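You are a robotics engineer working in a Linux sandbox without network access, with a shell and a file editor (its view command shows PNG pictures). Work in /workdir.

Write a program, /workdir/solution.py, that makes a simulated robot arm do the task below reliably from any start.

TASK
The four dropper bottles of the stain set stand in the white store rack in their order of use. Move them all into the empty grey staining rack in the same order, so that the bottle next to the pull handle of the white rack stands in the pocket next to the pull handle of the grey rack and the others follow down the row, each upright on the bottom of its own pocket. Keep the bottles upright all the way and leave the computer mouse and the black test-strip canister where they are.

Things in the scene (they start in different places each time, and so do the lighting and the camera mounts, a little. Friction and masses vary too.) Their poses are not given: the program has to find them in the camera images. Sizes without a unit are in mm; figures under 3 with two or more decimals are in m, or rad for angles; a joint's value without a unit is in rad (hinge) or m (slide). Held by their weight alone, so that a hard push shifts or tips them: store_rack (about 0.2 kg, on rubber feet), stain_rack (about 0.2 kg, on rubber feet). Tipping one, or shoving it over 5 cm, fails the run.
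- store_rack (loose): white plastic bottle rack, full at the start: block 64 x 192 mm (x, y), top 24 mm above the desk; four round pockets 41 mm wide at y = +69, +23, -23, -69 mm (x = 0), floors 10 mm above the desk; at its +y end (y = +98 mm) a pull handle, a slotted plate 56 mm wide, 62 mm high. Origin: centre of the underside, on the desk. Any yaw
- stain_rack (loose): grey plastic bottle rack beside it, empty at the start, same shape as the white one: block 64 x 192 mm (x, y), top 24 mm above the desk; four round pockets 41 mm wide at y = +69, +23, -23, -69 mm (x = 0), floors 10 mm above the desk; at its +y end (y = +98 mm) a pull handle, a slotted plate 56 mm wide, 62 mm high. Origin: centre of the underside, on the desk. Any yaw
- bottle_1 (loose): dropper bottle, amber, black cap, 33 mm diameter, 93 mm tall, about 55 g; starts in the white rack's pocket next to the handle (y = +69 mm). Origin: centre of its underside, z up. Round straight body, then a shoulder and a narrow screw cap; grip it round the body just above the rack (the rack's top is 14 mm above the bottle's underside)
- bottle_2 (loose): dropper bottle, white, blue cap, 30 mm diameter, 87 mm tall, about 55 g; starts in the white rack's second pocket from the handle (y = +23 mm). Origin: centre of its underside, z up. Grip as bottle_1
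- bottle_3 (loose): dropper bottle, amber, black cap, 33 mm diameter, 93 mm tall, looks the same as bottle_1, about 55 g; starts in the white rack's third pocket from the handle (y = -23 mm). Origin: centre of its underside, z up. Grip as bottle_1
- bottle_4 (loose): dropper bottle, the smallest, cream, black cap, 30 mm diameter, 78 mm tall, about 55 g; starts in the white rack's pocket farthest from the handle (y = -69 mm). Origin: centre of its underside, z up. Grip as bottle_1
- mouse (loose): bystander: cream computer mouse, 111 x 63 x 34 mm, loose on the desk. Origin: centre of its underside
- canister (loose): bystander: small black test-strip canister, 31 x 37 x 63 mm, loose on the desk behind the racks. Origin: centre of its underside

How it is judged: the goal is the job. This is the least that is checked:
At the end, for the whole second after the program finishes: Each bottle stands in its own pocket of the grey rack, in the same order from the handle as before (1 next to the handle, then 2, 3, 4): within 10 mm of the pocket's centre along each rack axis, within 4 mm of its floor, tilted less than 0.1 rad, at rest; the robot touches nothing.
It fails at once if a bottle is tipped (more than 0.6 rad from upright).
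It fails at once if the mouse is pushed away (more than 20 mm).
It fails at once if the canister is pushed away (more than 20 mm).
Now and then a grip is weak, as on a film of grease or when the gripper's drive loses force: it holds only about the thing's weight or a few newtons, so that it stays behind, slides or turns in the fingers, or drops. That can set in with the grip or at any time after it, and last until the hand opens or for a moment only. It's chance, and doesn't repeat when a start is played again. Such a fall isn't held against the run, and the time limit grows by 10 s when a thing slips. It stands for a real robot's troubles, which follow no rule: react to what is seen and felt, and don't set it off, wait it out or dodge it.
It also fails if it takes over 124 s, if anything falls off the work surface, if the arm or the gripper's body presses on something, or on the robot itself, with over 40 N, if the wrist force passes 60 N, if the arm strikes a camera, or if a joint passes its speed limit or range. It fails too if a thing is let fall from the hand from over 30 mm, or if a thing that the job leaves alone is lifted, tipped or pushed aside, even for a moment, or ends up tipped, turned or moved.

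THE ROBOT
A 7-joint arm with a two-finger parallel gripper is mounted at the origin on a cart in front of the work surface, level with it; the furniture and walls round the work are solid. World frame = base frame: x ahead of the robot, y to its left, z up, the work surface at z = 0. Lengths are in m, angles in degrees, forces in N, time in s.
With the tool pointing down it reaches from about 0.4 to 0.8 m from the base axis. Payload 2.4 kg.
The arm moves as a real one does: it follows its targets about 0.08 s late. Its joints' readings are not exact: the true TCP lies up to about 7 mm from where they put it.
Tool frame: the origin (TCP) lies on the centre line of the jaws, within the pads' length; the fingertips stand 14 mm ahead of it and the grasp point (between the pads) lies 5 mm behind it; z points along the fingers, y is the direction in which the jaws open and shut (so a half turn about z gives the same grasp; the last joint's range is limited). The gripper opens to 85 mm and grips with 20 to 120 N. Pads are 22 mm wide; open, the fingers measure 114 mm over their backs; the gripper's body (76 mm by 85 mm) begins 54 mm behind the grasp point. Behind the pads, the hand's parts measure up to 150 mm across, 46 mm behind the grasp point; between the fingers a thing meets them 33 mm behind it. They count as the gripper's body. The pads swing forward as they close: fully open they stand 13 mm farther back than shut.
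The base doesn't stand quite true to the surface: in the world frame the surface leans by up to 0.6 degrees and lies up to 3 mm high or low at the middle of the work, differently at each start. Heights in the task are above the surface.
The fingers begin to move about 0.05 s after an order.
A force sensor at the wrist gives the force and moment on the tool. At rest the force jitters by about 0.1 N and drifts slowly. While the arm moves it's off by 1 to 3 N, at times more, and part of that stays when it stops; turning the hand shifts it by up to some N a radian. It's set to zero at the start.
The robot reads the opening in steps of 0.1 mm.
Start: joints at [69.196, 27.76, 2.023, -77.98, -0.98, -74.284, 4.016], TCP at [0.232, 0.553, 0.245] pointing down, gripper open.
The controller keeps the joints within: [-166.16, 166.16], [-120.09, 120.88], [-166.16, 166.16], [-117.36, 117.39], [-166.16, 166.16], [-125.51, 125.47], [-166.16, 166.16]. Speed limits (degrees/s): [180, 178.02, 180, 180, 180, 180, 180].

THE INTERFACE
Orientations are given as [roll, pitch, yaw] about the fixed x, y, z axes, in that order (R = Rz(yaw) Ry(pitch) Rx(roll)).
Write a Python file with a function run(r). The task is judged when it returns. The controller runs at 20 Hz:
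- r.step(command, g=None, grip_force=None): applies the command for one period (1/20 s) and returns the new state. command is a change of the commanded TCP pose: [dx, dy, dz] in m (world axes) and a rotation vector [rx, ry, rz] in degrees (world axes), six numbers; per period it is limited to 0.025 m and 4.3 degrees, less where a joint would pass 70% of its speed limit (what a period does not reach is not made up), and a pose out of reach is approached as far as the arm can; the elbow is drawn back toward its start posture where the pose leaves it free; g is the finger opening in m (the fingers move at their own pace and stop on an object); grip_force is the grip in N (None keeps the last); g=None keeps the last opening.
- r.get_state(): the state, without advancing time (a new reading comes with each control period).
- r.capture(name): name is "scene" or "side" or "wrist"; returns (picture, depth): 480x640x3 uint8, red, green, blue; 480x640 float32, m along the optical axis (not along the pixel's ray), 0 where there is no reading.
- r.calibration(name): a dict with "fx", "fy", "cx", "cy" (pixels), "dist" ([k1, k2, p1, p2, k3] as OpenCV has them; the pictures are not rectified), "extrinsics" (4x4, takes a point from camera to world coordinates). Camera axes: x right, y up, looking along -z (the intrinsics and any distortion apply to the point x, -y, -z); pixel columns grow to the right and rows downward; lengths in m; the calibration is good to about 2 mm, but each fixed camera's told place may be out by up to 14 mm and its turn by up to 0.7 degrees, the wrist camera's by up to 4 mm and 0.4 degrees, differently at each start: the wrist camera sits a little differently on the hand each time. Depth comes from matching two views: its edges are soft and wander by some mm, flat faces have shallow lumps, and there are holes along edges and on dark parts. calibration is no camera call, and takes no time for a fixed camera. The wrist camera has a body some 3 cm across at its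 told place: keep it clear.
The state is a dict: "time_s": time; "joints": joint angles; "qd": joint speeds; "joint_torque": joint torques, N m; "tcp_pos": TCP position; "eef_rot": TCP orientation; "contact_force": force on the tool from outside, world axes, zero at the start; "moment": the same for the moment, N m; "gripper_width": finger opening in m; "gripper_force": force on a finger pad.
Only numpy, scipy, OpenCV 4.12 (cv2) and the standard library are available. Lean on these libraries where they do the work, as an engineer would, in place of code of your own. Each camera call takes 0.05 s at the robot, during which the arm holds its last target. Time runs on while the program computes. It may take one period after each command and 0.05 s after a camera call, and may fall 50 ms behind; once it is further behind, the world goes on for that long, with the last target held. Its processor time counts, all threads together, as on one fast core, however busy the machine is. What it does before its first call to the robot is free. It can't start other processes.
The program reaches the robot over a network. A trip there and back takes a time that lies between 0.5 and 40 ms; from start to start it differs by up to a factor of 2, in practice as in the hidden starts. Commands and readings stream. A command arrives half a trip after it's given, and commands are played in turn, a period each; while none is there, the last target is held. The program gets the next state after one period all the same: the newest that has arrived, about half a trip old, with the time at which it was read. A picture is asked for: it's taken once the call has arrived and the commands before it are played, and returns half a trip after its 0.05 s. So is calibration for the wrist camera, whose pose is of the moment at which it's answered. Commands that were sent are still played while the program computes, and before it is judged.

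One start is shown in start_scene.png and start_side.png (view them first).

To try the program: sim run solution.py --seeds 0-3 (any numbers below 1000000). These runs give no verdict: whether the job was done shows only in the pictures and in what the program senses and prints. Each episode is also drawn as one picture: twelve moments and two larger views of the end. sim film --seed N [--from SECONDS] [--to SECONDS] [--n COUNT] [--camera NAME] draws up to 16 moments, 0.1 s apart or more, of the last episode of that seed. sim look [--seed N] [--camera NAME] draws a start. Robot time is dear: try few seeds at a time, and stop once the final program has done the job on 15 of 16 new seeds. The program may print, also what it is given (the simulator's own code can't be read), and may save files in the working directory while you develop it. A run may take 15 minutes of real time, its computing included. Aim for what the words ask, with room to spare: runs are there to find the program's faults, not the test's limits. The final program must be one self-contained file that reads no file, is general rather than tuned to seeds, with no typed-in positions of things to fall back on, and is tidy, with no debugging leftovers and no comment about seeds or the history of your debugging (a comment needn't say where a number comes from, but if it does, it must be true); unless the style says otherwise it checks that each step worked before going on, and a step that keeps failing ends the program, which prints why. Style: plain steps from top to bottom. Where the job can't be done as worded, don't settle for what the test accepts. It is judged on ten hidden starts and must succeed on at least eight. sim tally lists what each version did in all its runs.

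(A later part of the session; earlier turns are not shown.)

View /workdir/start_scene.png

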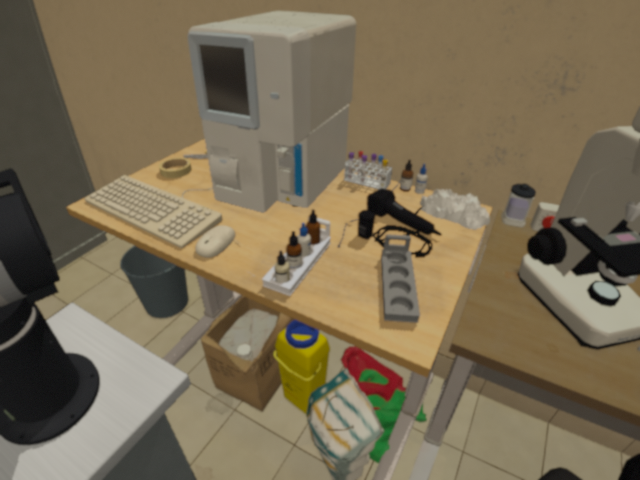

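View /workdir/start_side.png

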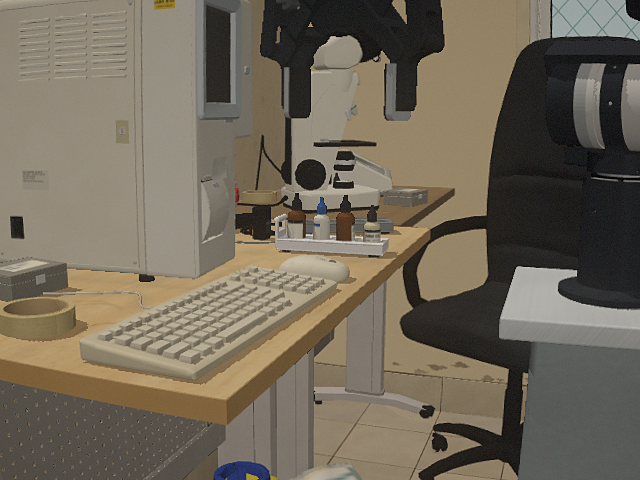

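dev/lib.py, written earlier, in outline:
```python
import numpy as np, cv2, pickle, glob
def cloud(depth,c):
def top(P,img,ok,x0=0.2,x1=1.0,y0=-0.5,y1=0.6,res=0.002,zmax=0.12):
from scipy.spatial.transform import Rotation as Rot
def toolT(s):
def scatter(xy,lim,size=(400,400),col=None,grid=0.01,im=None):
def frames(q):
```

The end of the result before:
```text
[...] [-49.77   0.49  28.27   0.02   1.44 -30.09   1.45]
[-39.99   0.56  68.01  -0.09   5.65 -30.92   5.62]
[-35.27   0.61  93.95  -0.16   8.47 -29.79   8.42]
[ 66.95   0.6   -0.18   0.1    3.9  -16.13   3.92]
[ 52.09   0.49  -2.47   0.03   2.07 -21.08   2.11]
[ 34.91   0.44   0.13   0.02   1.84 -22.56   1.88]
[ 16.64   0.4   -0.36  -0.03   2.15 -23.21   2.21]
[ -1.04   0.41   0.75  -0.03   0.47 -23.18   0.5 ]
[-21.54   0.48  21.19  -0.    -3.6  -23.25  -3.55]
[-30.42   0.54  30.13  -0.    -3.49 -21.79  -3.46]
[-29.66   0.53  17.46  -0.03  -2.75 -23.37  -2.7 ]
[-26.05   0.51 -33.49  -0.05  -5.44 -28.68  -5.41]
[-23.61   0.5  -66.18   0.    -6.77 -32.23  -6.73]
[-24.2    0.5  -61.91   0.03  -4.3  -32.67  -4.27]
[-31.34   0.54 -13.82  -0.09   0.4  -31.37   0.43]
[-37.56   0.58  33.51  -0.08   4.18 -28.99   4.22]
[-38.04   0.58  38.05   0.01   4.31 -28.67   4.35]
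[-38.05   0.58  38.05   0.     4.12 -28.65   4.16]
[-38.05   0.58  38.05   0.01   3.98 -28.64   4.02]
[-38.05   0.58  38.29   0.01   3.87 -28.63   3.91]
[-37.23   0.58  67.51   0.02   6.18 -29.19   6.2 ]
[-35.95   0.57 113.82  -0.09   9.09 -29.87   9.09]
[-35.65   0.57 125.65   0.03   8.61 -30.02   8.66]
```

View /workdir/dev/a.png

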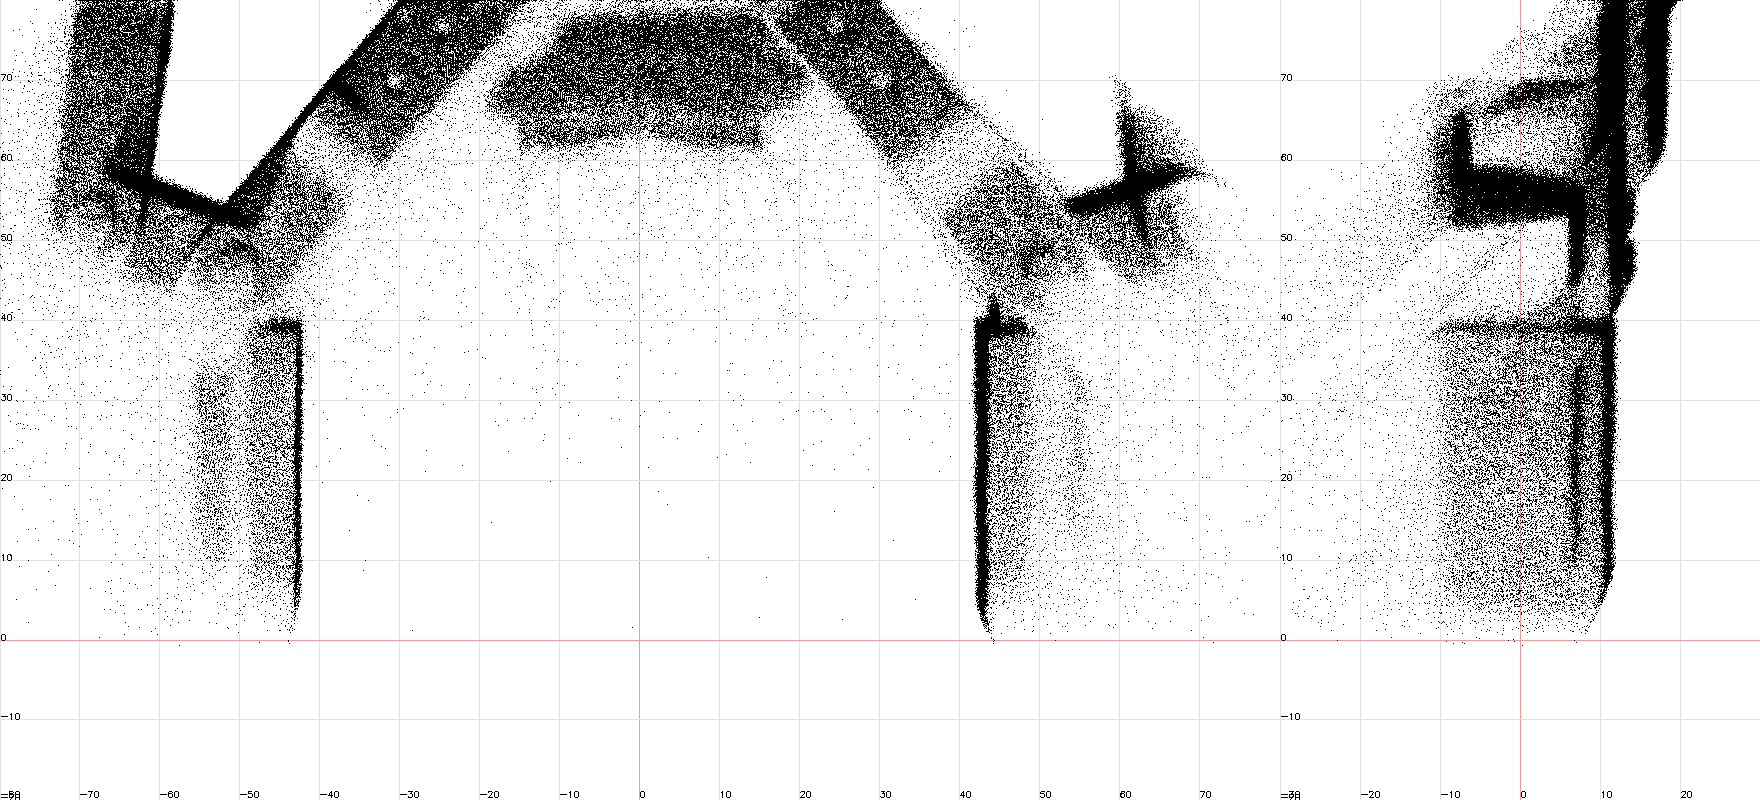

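```bash
cd /workdir; cat > solution.py <<'E'
"""Move the four dropper bottles from the white store rack to the grey staining rack.

The scene camera finds the racks and the tall things round them. The wrist camera,
calibrated against the fingers, does the fine measuring. Each bottle is gripped from
above round its body, carried low so that a slip leaves it standing, and set down by feel.

Lengths are in m, angles in degrees. A hand pose is [x, y, z, yaw, lean]: the TCP, the
heading of the hand's camera side, and how far the hand leans toward that side.
"""
import itertools
from collections import namedtuple

import cv2
import numpy as np
from scipy import ndimage, sparse
from scipy.optimize import least_squares
from scipy.spatial.transform import Rotation
from scipy.special import expit

# The racks, heights above the desk.
RACK_HALF_LENGTH, RACK_HALF_WIDTH = 0.096, 0.032
RACK_TOP, POCKET_FLOOR = 0.024, 0.010
POCKETS = np.array([0.069, 0.023, -0.023, -0.069])
POCKET_RADIUS = 0.0205
HANDLE_AT, HANDLE_HALF_WIDTH, HANDLE_TOP = 0.098, 0.028, 0.062

# The hand and the wrist.
PAD_EDGE_X = 0.011          # tool x of the pads' edge on the camera side
KNUCKLE_Z = -0.053          # tool z of the open fingers' knuckles, 57 mm from the centre line
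FINGERTIP = 0.014
CAP_ROOM = 0.051            # how far behind the TCP a bottle's tip may reach
HAND_BALLS = np.array([[0.076, -0.020, -0.129, 0.024],      # tool x, y, z, radius: camera,
                       [0.0, 0.050, -0.075, 0.024],         # finger links,
                       [0.0, -0.050, -0.075, 0.024],
                       [0.0, 0.0, -0.120, 0.045]])          # body
WRIST_BACK = 0.300          # the sixth joint lies this far behind the TCP,
HOUSING_REACH, HOUSING_RADIUS = 0.095, 0.043                # its housing sticks out to the left
YAW_RANGE = 160             # either side of straight outward
NEAREST_REACH = 0.42

# The motions.
PERIOD = 0.05
SURVEY_HEIGHT, HOVER_HEIGHT = 0.24, 0.132
CARRY_HEIGHTS = (0.032, 0.072, 0.113)       # of the underside: over racks, handles, bottles
GATE = 0.066                # a bottle leaves and enters a rack sideways, this far from the row
HAND_RADIUS = 0.042         # of fingers and bottle, with a margin
TRAVEL_SPEED, CARRY_SPEED, NEAR_SPEED, TOUCH_SPEED = 0.30, 0.10, 0.06, 0.006
TURN_RATE = 70
GRIP_FORCE = 40
ATTEMPTS = 5

# The map: a grid over the arm's reach.
CELL = 0.005
GRID_ORIGIN, GRID_SHAPE = np.array([0.2, -0.8]), (140, 320)
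GRID = GRID_ORIGIN + CELL * np.moveaxis(np.indices(GRID_SHAPE), 0, -1)
GRID_RANGE = np.linalg.norm(GRID, axis=-1)
UP = np.array([0.0, 0.0, 1.0])

Sighting = namedtuple("Sighting", "base axis")      # a bottle's underside and its direction


class Failure(Exception):
    """The job cannot go on."""


class Trouble(Exception):
    """This attempt went wrong: put the bottle down and start it again."""


def heading(angle):
    return np.stack([np.cos(np.radians(angle)), np.sin(np.radians(angle))], axis=-1)


def bearing(vector):
    return np.degrees(np.arctan2(vector[..., 1], vector[..., 0]))


def hand_rotation(yaw, lean):
    angles = np.stack(np.broadcast_arrays(180.0, lean, yaw), axis=-1)
    return Rotation.from_euler("xyz", angles, degrees=True)


def tilt_of(sighting):
    return np.degrees(np.arccos(sighting.axis[2]))


def cell_of(xy):
    index = np.rint((np.asarray(xy)[..., :2] - GRID_ORIGIN) / CELL).astype(int)
    return tuple(np.moveaxis(np.clip(index, 0, np.subtract(GRID_SHAPE, 1)), -1, 0))


# ---------------------------------------------------------------- the arm

class Arm:
    def __init__(self, robot):
        self.robot = robot
        self.state = robot.get_state()
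        self.pose = np.array([0.0, 0.0, 0.0, self.state["eef_rot"][2], 0.0])
        self.settle()

    @property
    def tcp(self):
        return np.array(self.state["tcp_pos"])

    @property
    def rotation(self):
        return Rotation.from_euler("xyz", self.state["eef_rot"], degrees=True)

    @property
    def force(self):
        return np.array(self.state["contact_force"])

    @property
    def width(self):
        return self.state["gripper_width"]

    def wait(self, periods, **gripper):
        for _ in range(periods):
            self.state = self.robot.step(np.zeros(6), **gripper)

    def settle(self):
        """Wait for rest, then count further motions from where the hand really is."""
        self.wait(3)
        for _ in range(10):
            before = self.tcp
            self.wait(1)
            if np.linalg.norm(self.tcp - before) < 0.0001:
                break
        self.pose[:3], self.aim = self.tcp, self.rotation

    def command(self, pose):
        aim = hand_rotation(*pose[3:])
        turn = (aim * self.aim.inv()).as_rotvec(degrees=True)
        self.state = self.robot.step(np.r_[pose[:3] - self.pose[:3], turn])
        self.pose, self.aim = np.array(pose), aim

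    def follow(self, poses, speed, stop=lambda: False):
        """Go through the poses. Returns False if stop() cut the motion short."""
        poses = np.vstack([self.pose, poses])
        steps = np.diff(poses, axis=0)
        times = np.r_[0, np.cumsum(np.max([np.linalg.norm(steps[:, :3], axis=1) / speed,
                                           np.linalg.norm(steps[:, 3:], axis=1) / TURN_RATE], axis=0))]
        ramp = np.hanning(5 + int(25 * speed))[1:-1]
        pace = np.convolve(np.ones(int(times[-1] / PERIOD) + 1), ramp)
        for time in times[-1] * np.cumsum(pace) / pace.sum():
            self.command(np.array([np.interp(time, times, column) for column in poses.T]))
            if stop():
                self.command(np.r_[self.tcp, self.pose[3:]])
                self.settle()
                return False
        self.settle()
        if np.linalg.norm(self.tcp - poses[-1, :3]) > 0.01:
            raise Failure(f"the arm did not get to {poses[-1].round(3)}")
        return True

    def shift(self, offset, speed, stop=lambda: False):
        return self.follow([self.pose + np.r_[offset, 0, 0]], speed, stop)

    def feels(self, newtons):
        """A stop condition: the force on the tool differs from the recent past by this much."""
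        usual = self.force

        def felt():
            nonlocal usual
            change = self.force - usual
            usual = usual + 0.03 * change
            return np.linalg.norm(change) > newtons
        return felt

    def set_fingers(self, opening):
        self.wait(3, g=opening, grip_force=GRIP_FORCE)
        for _ in range(30):
            before = self.width
            self.wait(2)
            if abs(self.width - before) < 0.0002:
                break


# ---------------------------------------------------------------- the cameras

class Camera:
    def __init__(self, robot, name):
        self.robot, self.name = robot, name
        told = robot.calibration(name)
        self.told_pose = np.array(told["extrinsics"])
        matrix = np.array([[told["fx"], 0, told["cx"]], [0, told["fy"], told["cy"]], [0, 0, 1]])
        pixels = np.dstack(np.meshgrid(np.arange(640), np.arange(480))).astype(np.float32)
        rays = cv2.undistortPoints(pixels.reshape(-1, 1, 2), matrix, np.array(told["dist"]))
        self.rays = np.dstack([rays.reshape(480, 640, 2), np.ones((480, 640))]).astype(np.float32)
        self.rays[..., 1:] *= -1

    def points(self, pose):
        """Each pixel's point, whether it has a reading, and whether it lies off the soft edges."""
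        depth = self.robot.capture(self.name)[1]
        seen = depth > 0
        filled = np.where(seen, depth, cv2.medianBlur(depth, 5))
        jump = cv2.morphologyEx(filled, cv2.MORPH_GRADIENT, np.ones((3, 3), np.uint8))
        return cv2.transform(self.rays * depth[..., None], pose[:3]), seen, seen & (jump < 0.04 * depth)


class WristCamera(Camera):
    """Its true place on the hand is measured from what it sees of the open fingers."""

    def __init__(self, arm):
        super().__init__(arm.robot, "wrist")
        self.arm = arm
        self.mount = np.linalg.inv(self.hand_pose()) @ self.told_pose
        errors = [self.mount_error() for _ in range(2)]
        self.mount[:3, 3] -= np.mean(errors, axis=0)

    def hand_pose(self):
        pose = np.eye(4)
        pose[:3, :3], pose[:3, 3] = self.arm.rotation.as_matrix(), self.arm.tcp
        return pose

    def mount_error(self):
        points, seen, _ = self.points(self.mount)
        x, y, z = points[seen & (points[..., 2] < 0)].T

        def median(values, chosen):
            if chosen.sum() < 30:
                raise Failure("the wrist camera does not see the fingers")
            return np.median(values[chosen])

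        pad, half = abs(z + 0.020) < 0.012, self.arm.width / 2
        dy = np.mean([median(y, pad & (abs(x) < 0.005) & (abs(y - side) < 0.007)) for side in (half, -half)])
        out = abs(y - dy)
        dx = median(x, pad & (abs(out - half - 0.0035) < 0.002)) - PAD_EDGE_X
        knuckle = (abs(out - 0.057) < 0.002) & (abs(x - dx) < 0.005) & (abs(z - KNUCKLE_Z) < 0.010)
        return dx, dy, median(z, knuckle) - KNUCKLE_Z

    def look(self):
        self.arm.state = self.robot.get_state()
        return View(self, self.hand_pose() @ self.mount)


class View:
    """One depth picture as points in the world, with the desk's plane fitted to it."""

    def __init__(self, camera, pose):
        self.eye = pose[:3, 3]
        self.points, self.seen, self.solid = camera.points(pose)
        sample = self.points[::4, ::4][self.solid[::4, ::4]].astype(float)
        reach = np.linalg.norm(sample[:, :2], axis=1)
        sample = sample[(abs(sample[:, 2]) < 0.04) & (reach > 0.35) & (reach < 0.85)]
        if len(sample) < 300:
            raise Failure(f"the {camera.name} camera does not see the desk")
        terms = np.c_[sample[:, :2], np.ones(len(sample))]
        self.plane = np.array([0, 0, np.percentile(sample[:, 2], 25)])
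        for band in (0.008, 0.005, 0.004, 0.003, 0.002):
            near = abs(sample[:, 2] - terms @ self.plane) < band
            self.plane = np.linalg.lstsq(terms[near], sample[near, 2], rcond=None)[0]
        self.heights = self.height(self.points)

    def height(self, point):
        a, b, c = map(float, self.plane)
        return point[..., 2] - (a * point[..., 0] + b * point[..., 1] + c)

    def at(self, xy, height):
        """The world point (or points) this high above the desk."""
        xy = np.asarray(xy)[..., :2]
        return np.concatenate([xy, (xy @ self.plane[:2] + self.plane[2] + height)[..., None]], axis=-1)

    def height_map(self, chosen=True, shift=0.0):
        """The greatest height in each cell of the grid; -1 where nothing was seen."""
        chosen = chosen & self.solid & (self.heights > -0.015)
        heights = self.heights[chosen]
        feet = self.points[chosen][:, :2] + heights[:, None] * self.plane[:2] + shift
        inside = np.all((feet > GRID[0, 0]) & (feet < GRID[-1, -1]), axis=1)
        result = np.full(GRID_SHAPE, -1, np.float32)
        np.maximum.at(result, cell_of(feet[inside]), heights[inside])
        return result


# ---------------------------------------------------------------- the racks

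class Rack:
    def __init__(self, centre, angle):
        self.centre, self.angle = np.array(centre), angle      # angle: from centre to handle

    def local(self, xy):
        """Distances along the row (toward the handle) and across it."""
        offset = xy[..., :2] - self.centre
        return offset @ heading(self.angle), offset @ heading(self.angle + 90)

    def pocket(self, index):
        return self.centre + POCKETS[index] * heading(self.angle)

    def gates(self, index):
        return [self.pocket(index) + GATE * heading(self.angle + side) for side in (90, -90)]

    def off_block(self, xy):
        along, across = self.local(xy)
        return np.maximum(abs(along) - RACK_HALF_LENGTH, abs(across) - RACK_HALF_WIDTH)

    def off_pockets(self, xy):
        along, across = self.local(xy)
        nearest = np.min([abs(along - place) for place in POCKETS], axis=0)
        return np.hypot(nearest, across) - POCKET_RADIUS

    def off_top(self, xy):
        return np.maximum(self.off_block(xy), -self.off_pockets(xy))

    def on_handle(self, xy, margin):
        along, across = self.local(xy)
        return (abs(along - HANDLE_AT) < margin) & (abs(across) < HANDLE_HALF_WIDTH + 0.002)

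    def refine(self, view, softness=(0.002, 0.0008)):
        """Fit the outline and the pockets: the rack stops a ray above half a pocket's depth or not."""
        level = (RACK_TOP + POCKET_FLOOR) / 2
        hidden = cv2.dilate((view.seen & (view.heights > RACK_TOP + 0.007)).astype(np.uint8), np.ones((7, 7)))
        chosen = (view.seen & (hidden == 0))[::2, ::2]
        points, heights = view.points[::2, ::2][chosen], view.heights[::2, ::2][chosen]
        eye = view.height(view.eye)
        slope = (points[:, :2] - view.eye[:2]) / (eye - heights)[:, None]
        upper, lower = (view.eye[:2] + slope * (eye - height) for height in (RACK_TOP, level))
        fit = np.r_[self.centre * 1000, self.angle]
        for soft in softness:
            rack = Rack(fit[:2] / 1000, fit[2])
            near = (abs(rack.off_top(upper)) < 0.003 + 3 * soft) & (rack.local(upper)[0] < RACK_HALF_LENGTH - 0.004)
            if near.sum() < 200:
                return False
            rays, stopped = np.array([upper[near], lower[near]]), heights[near] > level

            def misfit(guess):
                outside = Rack(guess[:2] / 1000, guess[2]).off_top(rays).min(axis=0)
                return np.r_[expit(-outside / soft) - stopped, guess[2] - self.angle]
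            result = least_squares(misfit, fit, ftol=1e-4, max_nfev=15)
            fit = result.x
        if np.mean(abs(result.fun[:-1]) > 0.5) > 0.15:
            return False
        self.centre, self.angle = fit[:2] / 1000, fit[2]
        return True


def find_racks(heights):
    """The full rack and the empty rack in a height map; either end may be the handle's."""
    layers = [((heights > low) & (heights < high)).astype(np.float32)
              for low, high in ((-0.5, 0.007), (0.016, 0.034), (0.045, 0.115))]
    patch = CELL * np.moveaxis(np.indices((51, 51)) - 25, 0, -1)
    in_reach = (GRID_RANGE > 0.38) & (GRID_RANGE < 0.8)
    best = [(-np.inf, None)] * 2
    for angle in range(0, 180, 6):
        model = Rack((0, 0), angle)
        block, pockets = model.off_block(patch), model.off_pockets(patch)
        ring, inner = (block > 0.006) & (block < 0.022), block < -0.003
        kernels = (0.5 * ring - 2.0 * inner, 1.0 * (model.off_top(patch) < 0.002) - ring, 1.0 * (pockets < 0))
        desk, top, bottles = (cv2.filter2D(layer, -1, kernel, borderType=cv2.BORDER_CONSTANT)
                              for layer, kernel in zip(layers, kernels))
        for which, score in enumerate((desk + top + 3 * np.minimum(bottles, 80), desk + top - 3 * bottles)):
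            score = np.where(in_reach & ((bottles > 30) == (which == 0)), score, -np.inf)
            cell = np.unravel_index(score.argmax(), GRID_SHAPE)
            if score[cell] > best[which][0]:
                best[which] = score[cell], Rack(GRID[cell], angle)
    (full_score, full), (empty_score, empty) = best
    print("SCORES", full_score, empty_score)
    if min(full_score, empty_score) < 200 or np.linalg.norm(full.centre - empty.centre) < 2 * RACK_HALF_WIDTH:
        return None
    return full, empty


def turn_to_handle(rack, view):
    """Point the rack's angle at the end where the handle stands. False if that is unclear."""
    plate = view.points[view.solid & (view.heights > 0.035) & (view.heights < HANDLE_TOP + 0.005)]
    ahead, behind = (Rack(rack.centre, rack.angle + turn).on_handle(plate, 0.008).sum() for turn in (0, 180))
    print("HANDLE", ahead, behind)
    if behind > ahead:
        rack.angle += 180
    return max(ahead, behind) > 3 * min(ahead, behind) + 30


# ---------------------------------------------------------------- the bottles

class Bottle:
    STEP, BELOW = 0.00025, 0.02     # of the table of distances from the bottle's surface

    def __init__(self, index, diameter, height):
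        self.index, self.name = index, f"bottle {index + 1}"
        self.diameter, self.height = diameter, height
        self.place = None           # where it stands; None while it is in the hand
        body, cap = diameter / 2, 0.267 * diameter
        outline = np.array([(0, 0), (body, 0), (body, height - 0.040), (body - 0.0015, height - 0.0357),
                            (cap, height - 0.0315), (cap, height - 0.0155), (0.004, height - 0.0105),
                            (0.0027, height), (0, height)])
        inside = np.zeros((560, 160), np.uint8)
        cv2.fillPoly(inside, [np.rint((outline + (0, self.BELOW)) / self.STEP).astype(np.int32)], 1)
        self.table = self.STEP * (ndimage.distance_transform_edt(1 - inside) - ndimage.distance_transform_edt(inside))

    def distances(self, points, bases, axes):
        """From each pose of the bottle to each point: off its surface, and up its axis."""
        up = axes @ points.T - np.sum(axes * bases, axis=1)[:, None]
        squared = np.sum(points ** 2, axis=1) - 2 * bases @ points.T + np.sum(bases ** 2, axis=1)[:, None]
        out = np.sqrt(np.maximum(squared - up ** 2, 0))
        cells = [(up + self.BELOW) / self.STEP, out / self.STEP]
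        return ndimage.map_coordinates(self.table, cells, order=1, mode="nearest"), up

    def fit(self, points, bases, axes):
        """Refine the best of the guessed poses. None if the bottle is not there."""
        if len(points) < 100:
            return None
        off = self.distances(points[::len(points) // 300 + 1], bases, axes)[0]
        best = np.sum(np.exp(-(off / 0.003) ** 2) - (off < -0.004), axis=1).argmax()
        points = points[abs(self.distances(points, bases[[best]], axes[[best]])[0][0]) < 0.008]
        if len(points) < 100:
            return None
        points = points[::len(points) // 1500 + 1]

        def pose(change):
            axis = axes[best] + np.r_[change[3:], 0] / 50
            return (bases[best] + change[:3] / 1000)[None], (axis / np.linalg.norm(axis))[None]

        result = least_squares(lambda change: 1000 * self.distances(points, *pose(change - 10))[0][0],
                               np.full(5, 10.0), loss="cauchy", diff_step=0.01, ftol=1e-4, max_nfev=25)
        base, axis = pose(result.x - 10)
        on = abs(result.fun) < 1.5
        on_top = on & (self.distances(points, base, axis)[1][0] > self.height - 0.035)
        print("FIT", self.name, len(points), round(on.mean(), 2), on_top.sum(), (result.x - 10).round(1))
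        if on.mean() < 0.6 or on_top.sum() < 40:
            return None
        return Sighting(base[0], axis[0])


BOTTLE_SIZES = ((0.033, 0.093), (0.030, 0.087), (0.033, 0.093), (0.030, 0.078))


# ---------------------------------------------------------------- the bench

class Bench:
    """What is known of the desk: the racks, the bottles, and the things to keep clear of."""

    def __init__(self, arm, camera, bottles):
        self.arm, self.camera, self.bottles = arm, camera, bottles
        self.store = self.stain = self.view = self.clutter = self.room = None

    def look(self):
        self.view = self.camera.look()
        return self.view

    def map_walls(self, heights):
        """Note each cell's distance from the things too tall to reach over."""
        tall = cv2.morphologyEx((heights > 0.13).astype(np.uint8), cv2.MORPH_CLOSE, np.ones((5, 5)))
        _, labels, stats, _ = cv2.connectedComponentsWithStats(tall)
        tall = (tall > 0) & (stats[labels, cv2.CC_STAT_AREA] > 8)
        self.room = CELL * ndimage.distance_transform_edt(~tall)

    def others(self, bottle):
        return [other.place for other in self.bottles if other is not bottle and other.place is not None]

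    def bottle_points(self, bottle, near, radius):
        """The points round a place that belong neither to the hand, the racks nor another bottle."""
        points = self.view.points[self.view.solid & (self.view.heights > RACK_TOP + 0.005)]
        points = points[np.linalg.norm(points[:, :2] - near[:2], axis=1) < radius].astype(float)
        x, y, z = self.arm.rotation.inv().apply(points - self.arm.tcp).T
        gap = self.arm.width / 2 - 0.002 - 0.25 * np.maximum(-z - 0.035, 0)
        keep = (z > -0.057) & ~((abs(x) < 0.022) & (z < FINGERTIP + 0.003) & (abs(y) > gap))
        for rack in (self.store, self.stain):
            keep &= ~(rack.on_handle(points, 0.007) & (self.view.height(points) < HANDLE_TOP + 0.004))
        for place in self.others(bottle):
            keep &= np.linalg.norm(points[:, :2] - place[:2], axis=1) > 0.022
        return points[keep]

    def find_standing(self, bottle, near, radius):
        steps = np.arange(-radius, radius + 0.001, 0.004)
        places = near[:2] + np.array(list(itertools.product(steps, steps)))
        bases = np.vstack([self.view.at(places, height) for height in (0, POCKET_FLOOR, RACK_TOP)])
        return bottle.fit(self.bottle_points(bottle, near, radius + 0.035), bases, np.tile(UP, (len(bases), 1)))

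    def find_in_hand(self, bottle):
        """Look for the bottle between the fingers, however it has slid or turned there."""
        tcp, ahead = self.arm.tcp, np.r_[heading(self.arm.pose[3]), 0]
        shift, drop, turn = np.array(list(itertools.product(
            np.arange(-0.012, 0.013, 0.004), np.arange(0.030, 0.090, 0.004), np.radians(np.arange(-24, 25, 8))))).T
        axes = np.outer(np.cos(turn), UP) + np.outer(np.sin(turn), ahead)
        bases = tcp + np.outer(shift, ahead) - drop[:, None] * axes
        return bottle.fit(self.bottle_points(bottle, tcp, 0.055), bases, axes)

    def clearance(self, poses):
        """The least distance of the hand and the wrist from the tall things, over these poses."""
        rotation = hand_rotation(poses[:, 3], poses[:, 4])
        balls = [(poses[:, :3] + rotation.apply(ball[:3]), ball[3]) for ball in HAND_BALLS]
        fingers = rotation.apply(UP)
        wrist = poses[:, :3] - WRIST_BACK * fingers
        outward = bearing(wrist)
        swivel = 0.085 * (poses[:, 3] - outward)        # the elbow takes a share of each turn
        forearm = np.c_[heading(outward + swivel - 2), np.full(len(poses), -0.8)]
        left = np.cross(forearm, fingers)
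        left /= np.linalg.norm(left, axis=1)[:, None]
        balls += [(wrist + share * HOUSING_REACH * left, HOUSING_RADIUS) for share in (0, 0.5, 1)]
        least = min(self.room[cell_of(centres)].min() - radius for centres, radius in balls)
        return min(least, np.linalg.norm(wrist[:, :2], axis=1).min() - NEAREST_REACH + 0.04)

    def sweep(self, points, start, end):
        """Poses along the points that turn from one (yaw, lean) to another where there is room."""
        lengths = np.linalg.norm(np.diff(points, axis=0), axis=1) + 1e-9
        share = np.r_[0, np.cumsum(lengths * np.clip(self.room[cell_of(points[1:])] - 0.13, 1e-4, 0.04))]
        return np.c_[points, start + np.outer(share / share[-1], np.subtract(end, start))]

    def route(self, bottle, starts, ends):
        """The lowest and safest way for a bottle from one of the starts to one of the ends."""
        heights = self.clutter.copy()
        for rack in (self.store, self.stain):
            heights[rack.off_block(GRID) < 0.002] = RACK_TOP
            heights[rack.on_handle(GRID, 0.004)] = HANDLE_TOP
        for place in self.others(bottle):
            heights[np.linalg.norm(GRID - place[:2], axis=-1) < 0.017] = POCKET_FLOOR + 0.093
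        uneven = ndimage.uniform_filter(1.0 * (abs(heights) > 0.005), 7)
        off_desk = ndimage.distance_transform_edt(~ndimage.binary_closing(heights > -0.5, iterations=4))
        over_edge = ndimage.minimum_filter(off_desk, 1) + ndimage.uniform_filter(1.0 * (off_desk > 0), 15)
        number = np.arange(heights.size).reshape(GRID_SHAPE)
        for height in CARRY_HEIGHTS:
            space = CELL * ndimage.distance_transform_edt(heights < height - 0.005)
            cost = (1 + 4 * uneven + 20 * over_edge + 200 * np.maximum(HAND_RADIUS + 0.015 - space, 0)
                    + 100 * np.maximum(0.14 - self.room, 0))
            free = (space > HAND_RADIUS) & (self.room > 0.06) & (GRID_RANGE > NEAREST_REACH) & (off_desk < 2)
            tails, heads, weights = [], [], []
            for move in ((0, 1), (1, 0), (1, 1), (1, -1), (1, 2), (2, 1), (1, -2), (2, -1)):
                both = free & np.roll(free, move, (0, 1))
                tails.append(number[both])
                heads.append(np.roll(number, move, (0, 1))[both])
                weights.append(np.hypot(*move) * cost[both])
            graph = sparse.csr_matrix((np.concatenate(weights), (np.concatenate(tails), np.concatenate(heads))),
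                                      shape=(heights.size, heights.size))
            first, last = (number[cell_of(np.array(gates))] for gates in (starts, ends))
            totals, before, _ = sparse.csgraph.dijkstra(graph, False, first, True, min_only=True)
            if np.isfinite(totals[last]).any():
                cells = [last[totals[last].argmin()]]
                while before[cells[-1]] >= 0:
                    cells.append(before[cells[-1]])
                way = GRID.reshape(-1, 2)[cells[::-1]]
                start, end = starts[list(first).index(cells[-1])], ends[list(last).index(cells[0])]
                return np.vstack([start, ndimage.gaussian_filter1d(way, 1.5, 0, mode="nearest")[1:-1], end]), height
        raise Failure(f"there is no free way for {bottle.name}")
E
cd dev; cat > off0.py <<'E'
from lib import *
import sys,time;sys.path.insert(0,'..')
import solution as S
class Fake:
    def __init__(s,d): s.d=d
    def calibration(s,n): return s.d[n][1]
    def capture(s,n): return s.d[n][0]
ims=[]
for f in sorted(glob.glob('p0_*.pkl')):
    d=pickle.load(open(f,'rb'));t=time.process_time()
    cam=S.Camera(Fake(d),'scene');v=S.View(cam,cam.told_pose);H=v.height_map();t1=time.process_time()
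    racks=S.find_racks(H);print(t1-t,time.process_time()-t1,v.plane)
    b=S.Bench(None,None,[]);b.map_walls(H)
    im=cv2.applyColorMap(np.clip((H+0.01)/0.13*255,0,255).astype(np.uint8),cv2.COLORMAP_TURBO);im[H<-0.5]=0;im[b.room==0]=255
    im=cv2.resize(im,None,fx=3,fy=3,interpolation=0)
    for rk,c in zip(racks,((255,255,255),(0,0,255))):
        for k in range(4):
            p=((rk.pocket(k)-S.GRID_ORIGIN)/S.CELL*3+1).astype(int);cv2.circle(im,(int(p[1]),int(p[0])),12,c,1)
        print('   ',rk.centre,rk.angle,min(b.room[S.cell_of(rk.pocket(k))] for k in range(4)))
    ims.append(im[60:340,120:600][::-1,::-1])
cv2.imwrite('a.png',np.vstack([np.hstack(ims[i:i+4]) for i in range(0,24,4)]))
E
python3 off0.py
```

View /workdir/dev/a.png

```text
SCORES 516.0 474.0
0.05627413000000003 0.23676104899999983 [-0.006   0.0062 -0.0005]
    [ 0.475 -0.165] 84 0.11236102527122116
    [ 0.515 -0.38 ] 42 0.24682990094394966
SCORES 561.0 416.0
0.04800891000000007 0.22909278999999994 [-0.0063  0.0148  0.0138]
    [ 0.505 -0.39 ] 108 0.21360009363293828
    [ 0.475 -0.165] 156 0.1118033988749895
SCORES 563.5 433.0
0.05224556999999996 0.23290449999999985 [ 0.0141 -0.0026 -0.0149]
    [ 0.465 -0.16 ] 132 0.14159802258506296
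    [ 0.5  -0.38] 132 0.2214158982548453
SCORES 552.5 387.5
0.04390650000000007 0.22301501000000012 [ 0.0039  0.0175 -0.0009]
    [ 0.495 -0.38 ] 138 0.21242645786248002
    [ 0.465 -0.15 ] 96 0.11510864433221338
SCORES 634.0 424.0
0.04525573000000005 0.21831303000000002 [-0.0034  0.0039  0.0004]
    [ 0.47  -0.165] 30 0.07433034373659253
    [ 0.52  -0.375] 90 0.2232711356176611
SCORES 536.5 478.0
0.044135460000000126 0.22416007999999987 [-0.0008  0.0036  0.014 ]
    [ 0.51 -0.38] 60 0.24026027553467927
    [ 0.48  -0.155] 12 0.07433034373659253
SCORES 544.5 420.0
0.042564500000000116 0.22006477999999996 [-0.0123 -0.0027  0.0117]
    [ 0.51 -0.38] 132 0.2127204738618265
    [ 0.465 -0.16 ] 138 0.13435028842544403
SCORES 537.5 418.5
0.04327891000000017 0.22559132999999987 [ 0.0005  0.0116 -0.0011]
    [ 0.465 -0.155] 6 0.08139410298049853
    [ 0.505 -0.375] 6 0.2631539473388153
SCORES 533.5 414.5
0.04129380000000005 0.21892086999999982 [-0.0018  0.01    0.0124]
    [ 0.52  -0.385] 156 0.2198294793698061
    [ 0.48 -0.16] 18 0.07433034373659253
SCORES 557.5 443.5
0.04273528999999998 0.2187802999999997 [ 0.0011 -0.0063 -0.0103]
    [ 0.49  -0.385] 114 0.21633307652783937
    [ 0.46 -0.16] 120 0.13656500283747663
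SCORES 530.0 462.0
0.04203785999999976 0.21831990999999995 [ 0.0063 -0.0075 -0.0039]
    [ 0.51  -0.385] 30 0.257390753524675
    [ 0.485 -0.17 ] 30 0.07106335201775947
SCORES 579.5 432.5
0.0434691900000006 0.22681853000000007 [-0.002   0.005   0.0068]
    [ 0.465 -0.155] 24 0.06726812023536854
    [ 0.51 -0.38] 42 0.25124689052802224
SCORES 536.5 439.5
0.04267651999999966 0.22308420000000062 [ 0.0137 -0.0102 -0.0126]
    [ 0.475 -0.17 ] 168 0.10735455276791944
    [ 0.505 -0.38 ] 114 0.21783020910791964
SCORES 581.0 409.5
0.04118582999999987 0.216092819 [-0.0003  0.001   0.0027]
    [ 0.465 -0.155] 18 0.07433034373659253
    [ 0.51 -0.38] 72 0.23286262044390035
SCORES 488.0 429.5
0.04828488000000064 0.21228718999999963 [ 0.0088  0.0056 -0.0002]
    [ 0.47  -0.155] 54 0.07615773105863909
    [ 0.515 -0.375] 150 0.21828879952943073
SCORES 574.5 474.0
0.04183579000000037 0.21290220000000026 [ 0.0042  0.0157 -0.006 ]
    [ 0.505 -0.385] 120 0.2170829334609241
    [ 0.47  -0.175] 18 0.07778174593052023
SCORES 580.0 438.0
0.04136172999999932 0.21500965000000072 [ 0.0005  0.0042 -0.0042]
    [ 0.48  -0.165] 48 0.073824115301167
    [ 0.515 -0.38 ] 18 0.2706011825546962
SCORES 531.0 427.0
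0.04392520000000033 0.21088125999999985 [0.0033 0.008  0.0058]
    [ 0.52  -0.375] 60 0.23759208741033444
    [ 0.47  -0.155] 114 0.14115594213493105
SCORES 544.0 445.0
0.041229880000000385 0.21795111000000045 [ 0.0142  0.0076 -0.0065]
    [ 0.485 -0.17 ] 132 0.130862523283024
    [ 0.51  -0.385] 102 0.2220923231451281
SCORES 563.0 416.0
0.04295016000000018 0.21269908000000015 [-0.0018  0.0048 -0.0055]
    [ 0.46 -0.15] 126 0.13793114224133723
    [ 0.5   -0.365] 84 0.22770595073471403
SCORES 569.0 420.0
0.04174783000000026 0.20716616999999982 [ 0.014  -0.0081  0.0009]
    [ 0.47 -0.18] 114 0.14089002803605372
    [ 0.5   -0.395] 66 0.23769728648009428
SCORES 546.0 436.0
0.04282684000000003 0.22068607000000018 [-0.0011  0.0028  0.0199]
    [ 0.51  -0.385] 138 0.2214158982548453
    [ 0.475 -0.16 ] 114 0.13200378782444086
SCORES 500.5 423.5
0.04284868000000053 0.22526638999999982 [-0.0108 -0.0008 -0.0084]
    [ 0.465 -0.155] 156 0.1118033988749895
    [ 0.495 -0.385] 12 0.2685609800399157
SCORES 546.5 439.5
0.04957860000000025 0.22970184999999965 [ 0.0076 -0.0003  0.0027]
    [ 0.505 -0.385] 144 0.22005681084665388
    [ 0.47 -0.16] 150 0.11629703349613008
```

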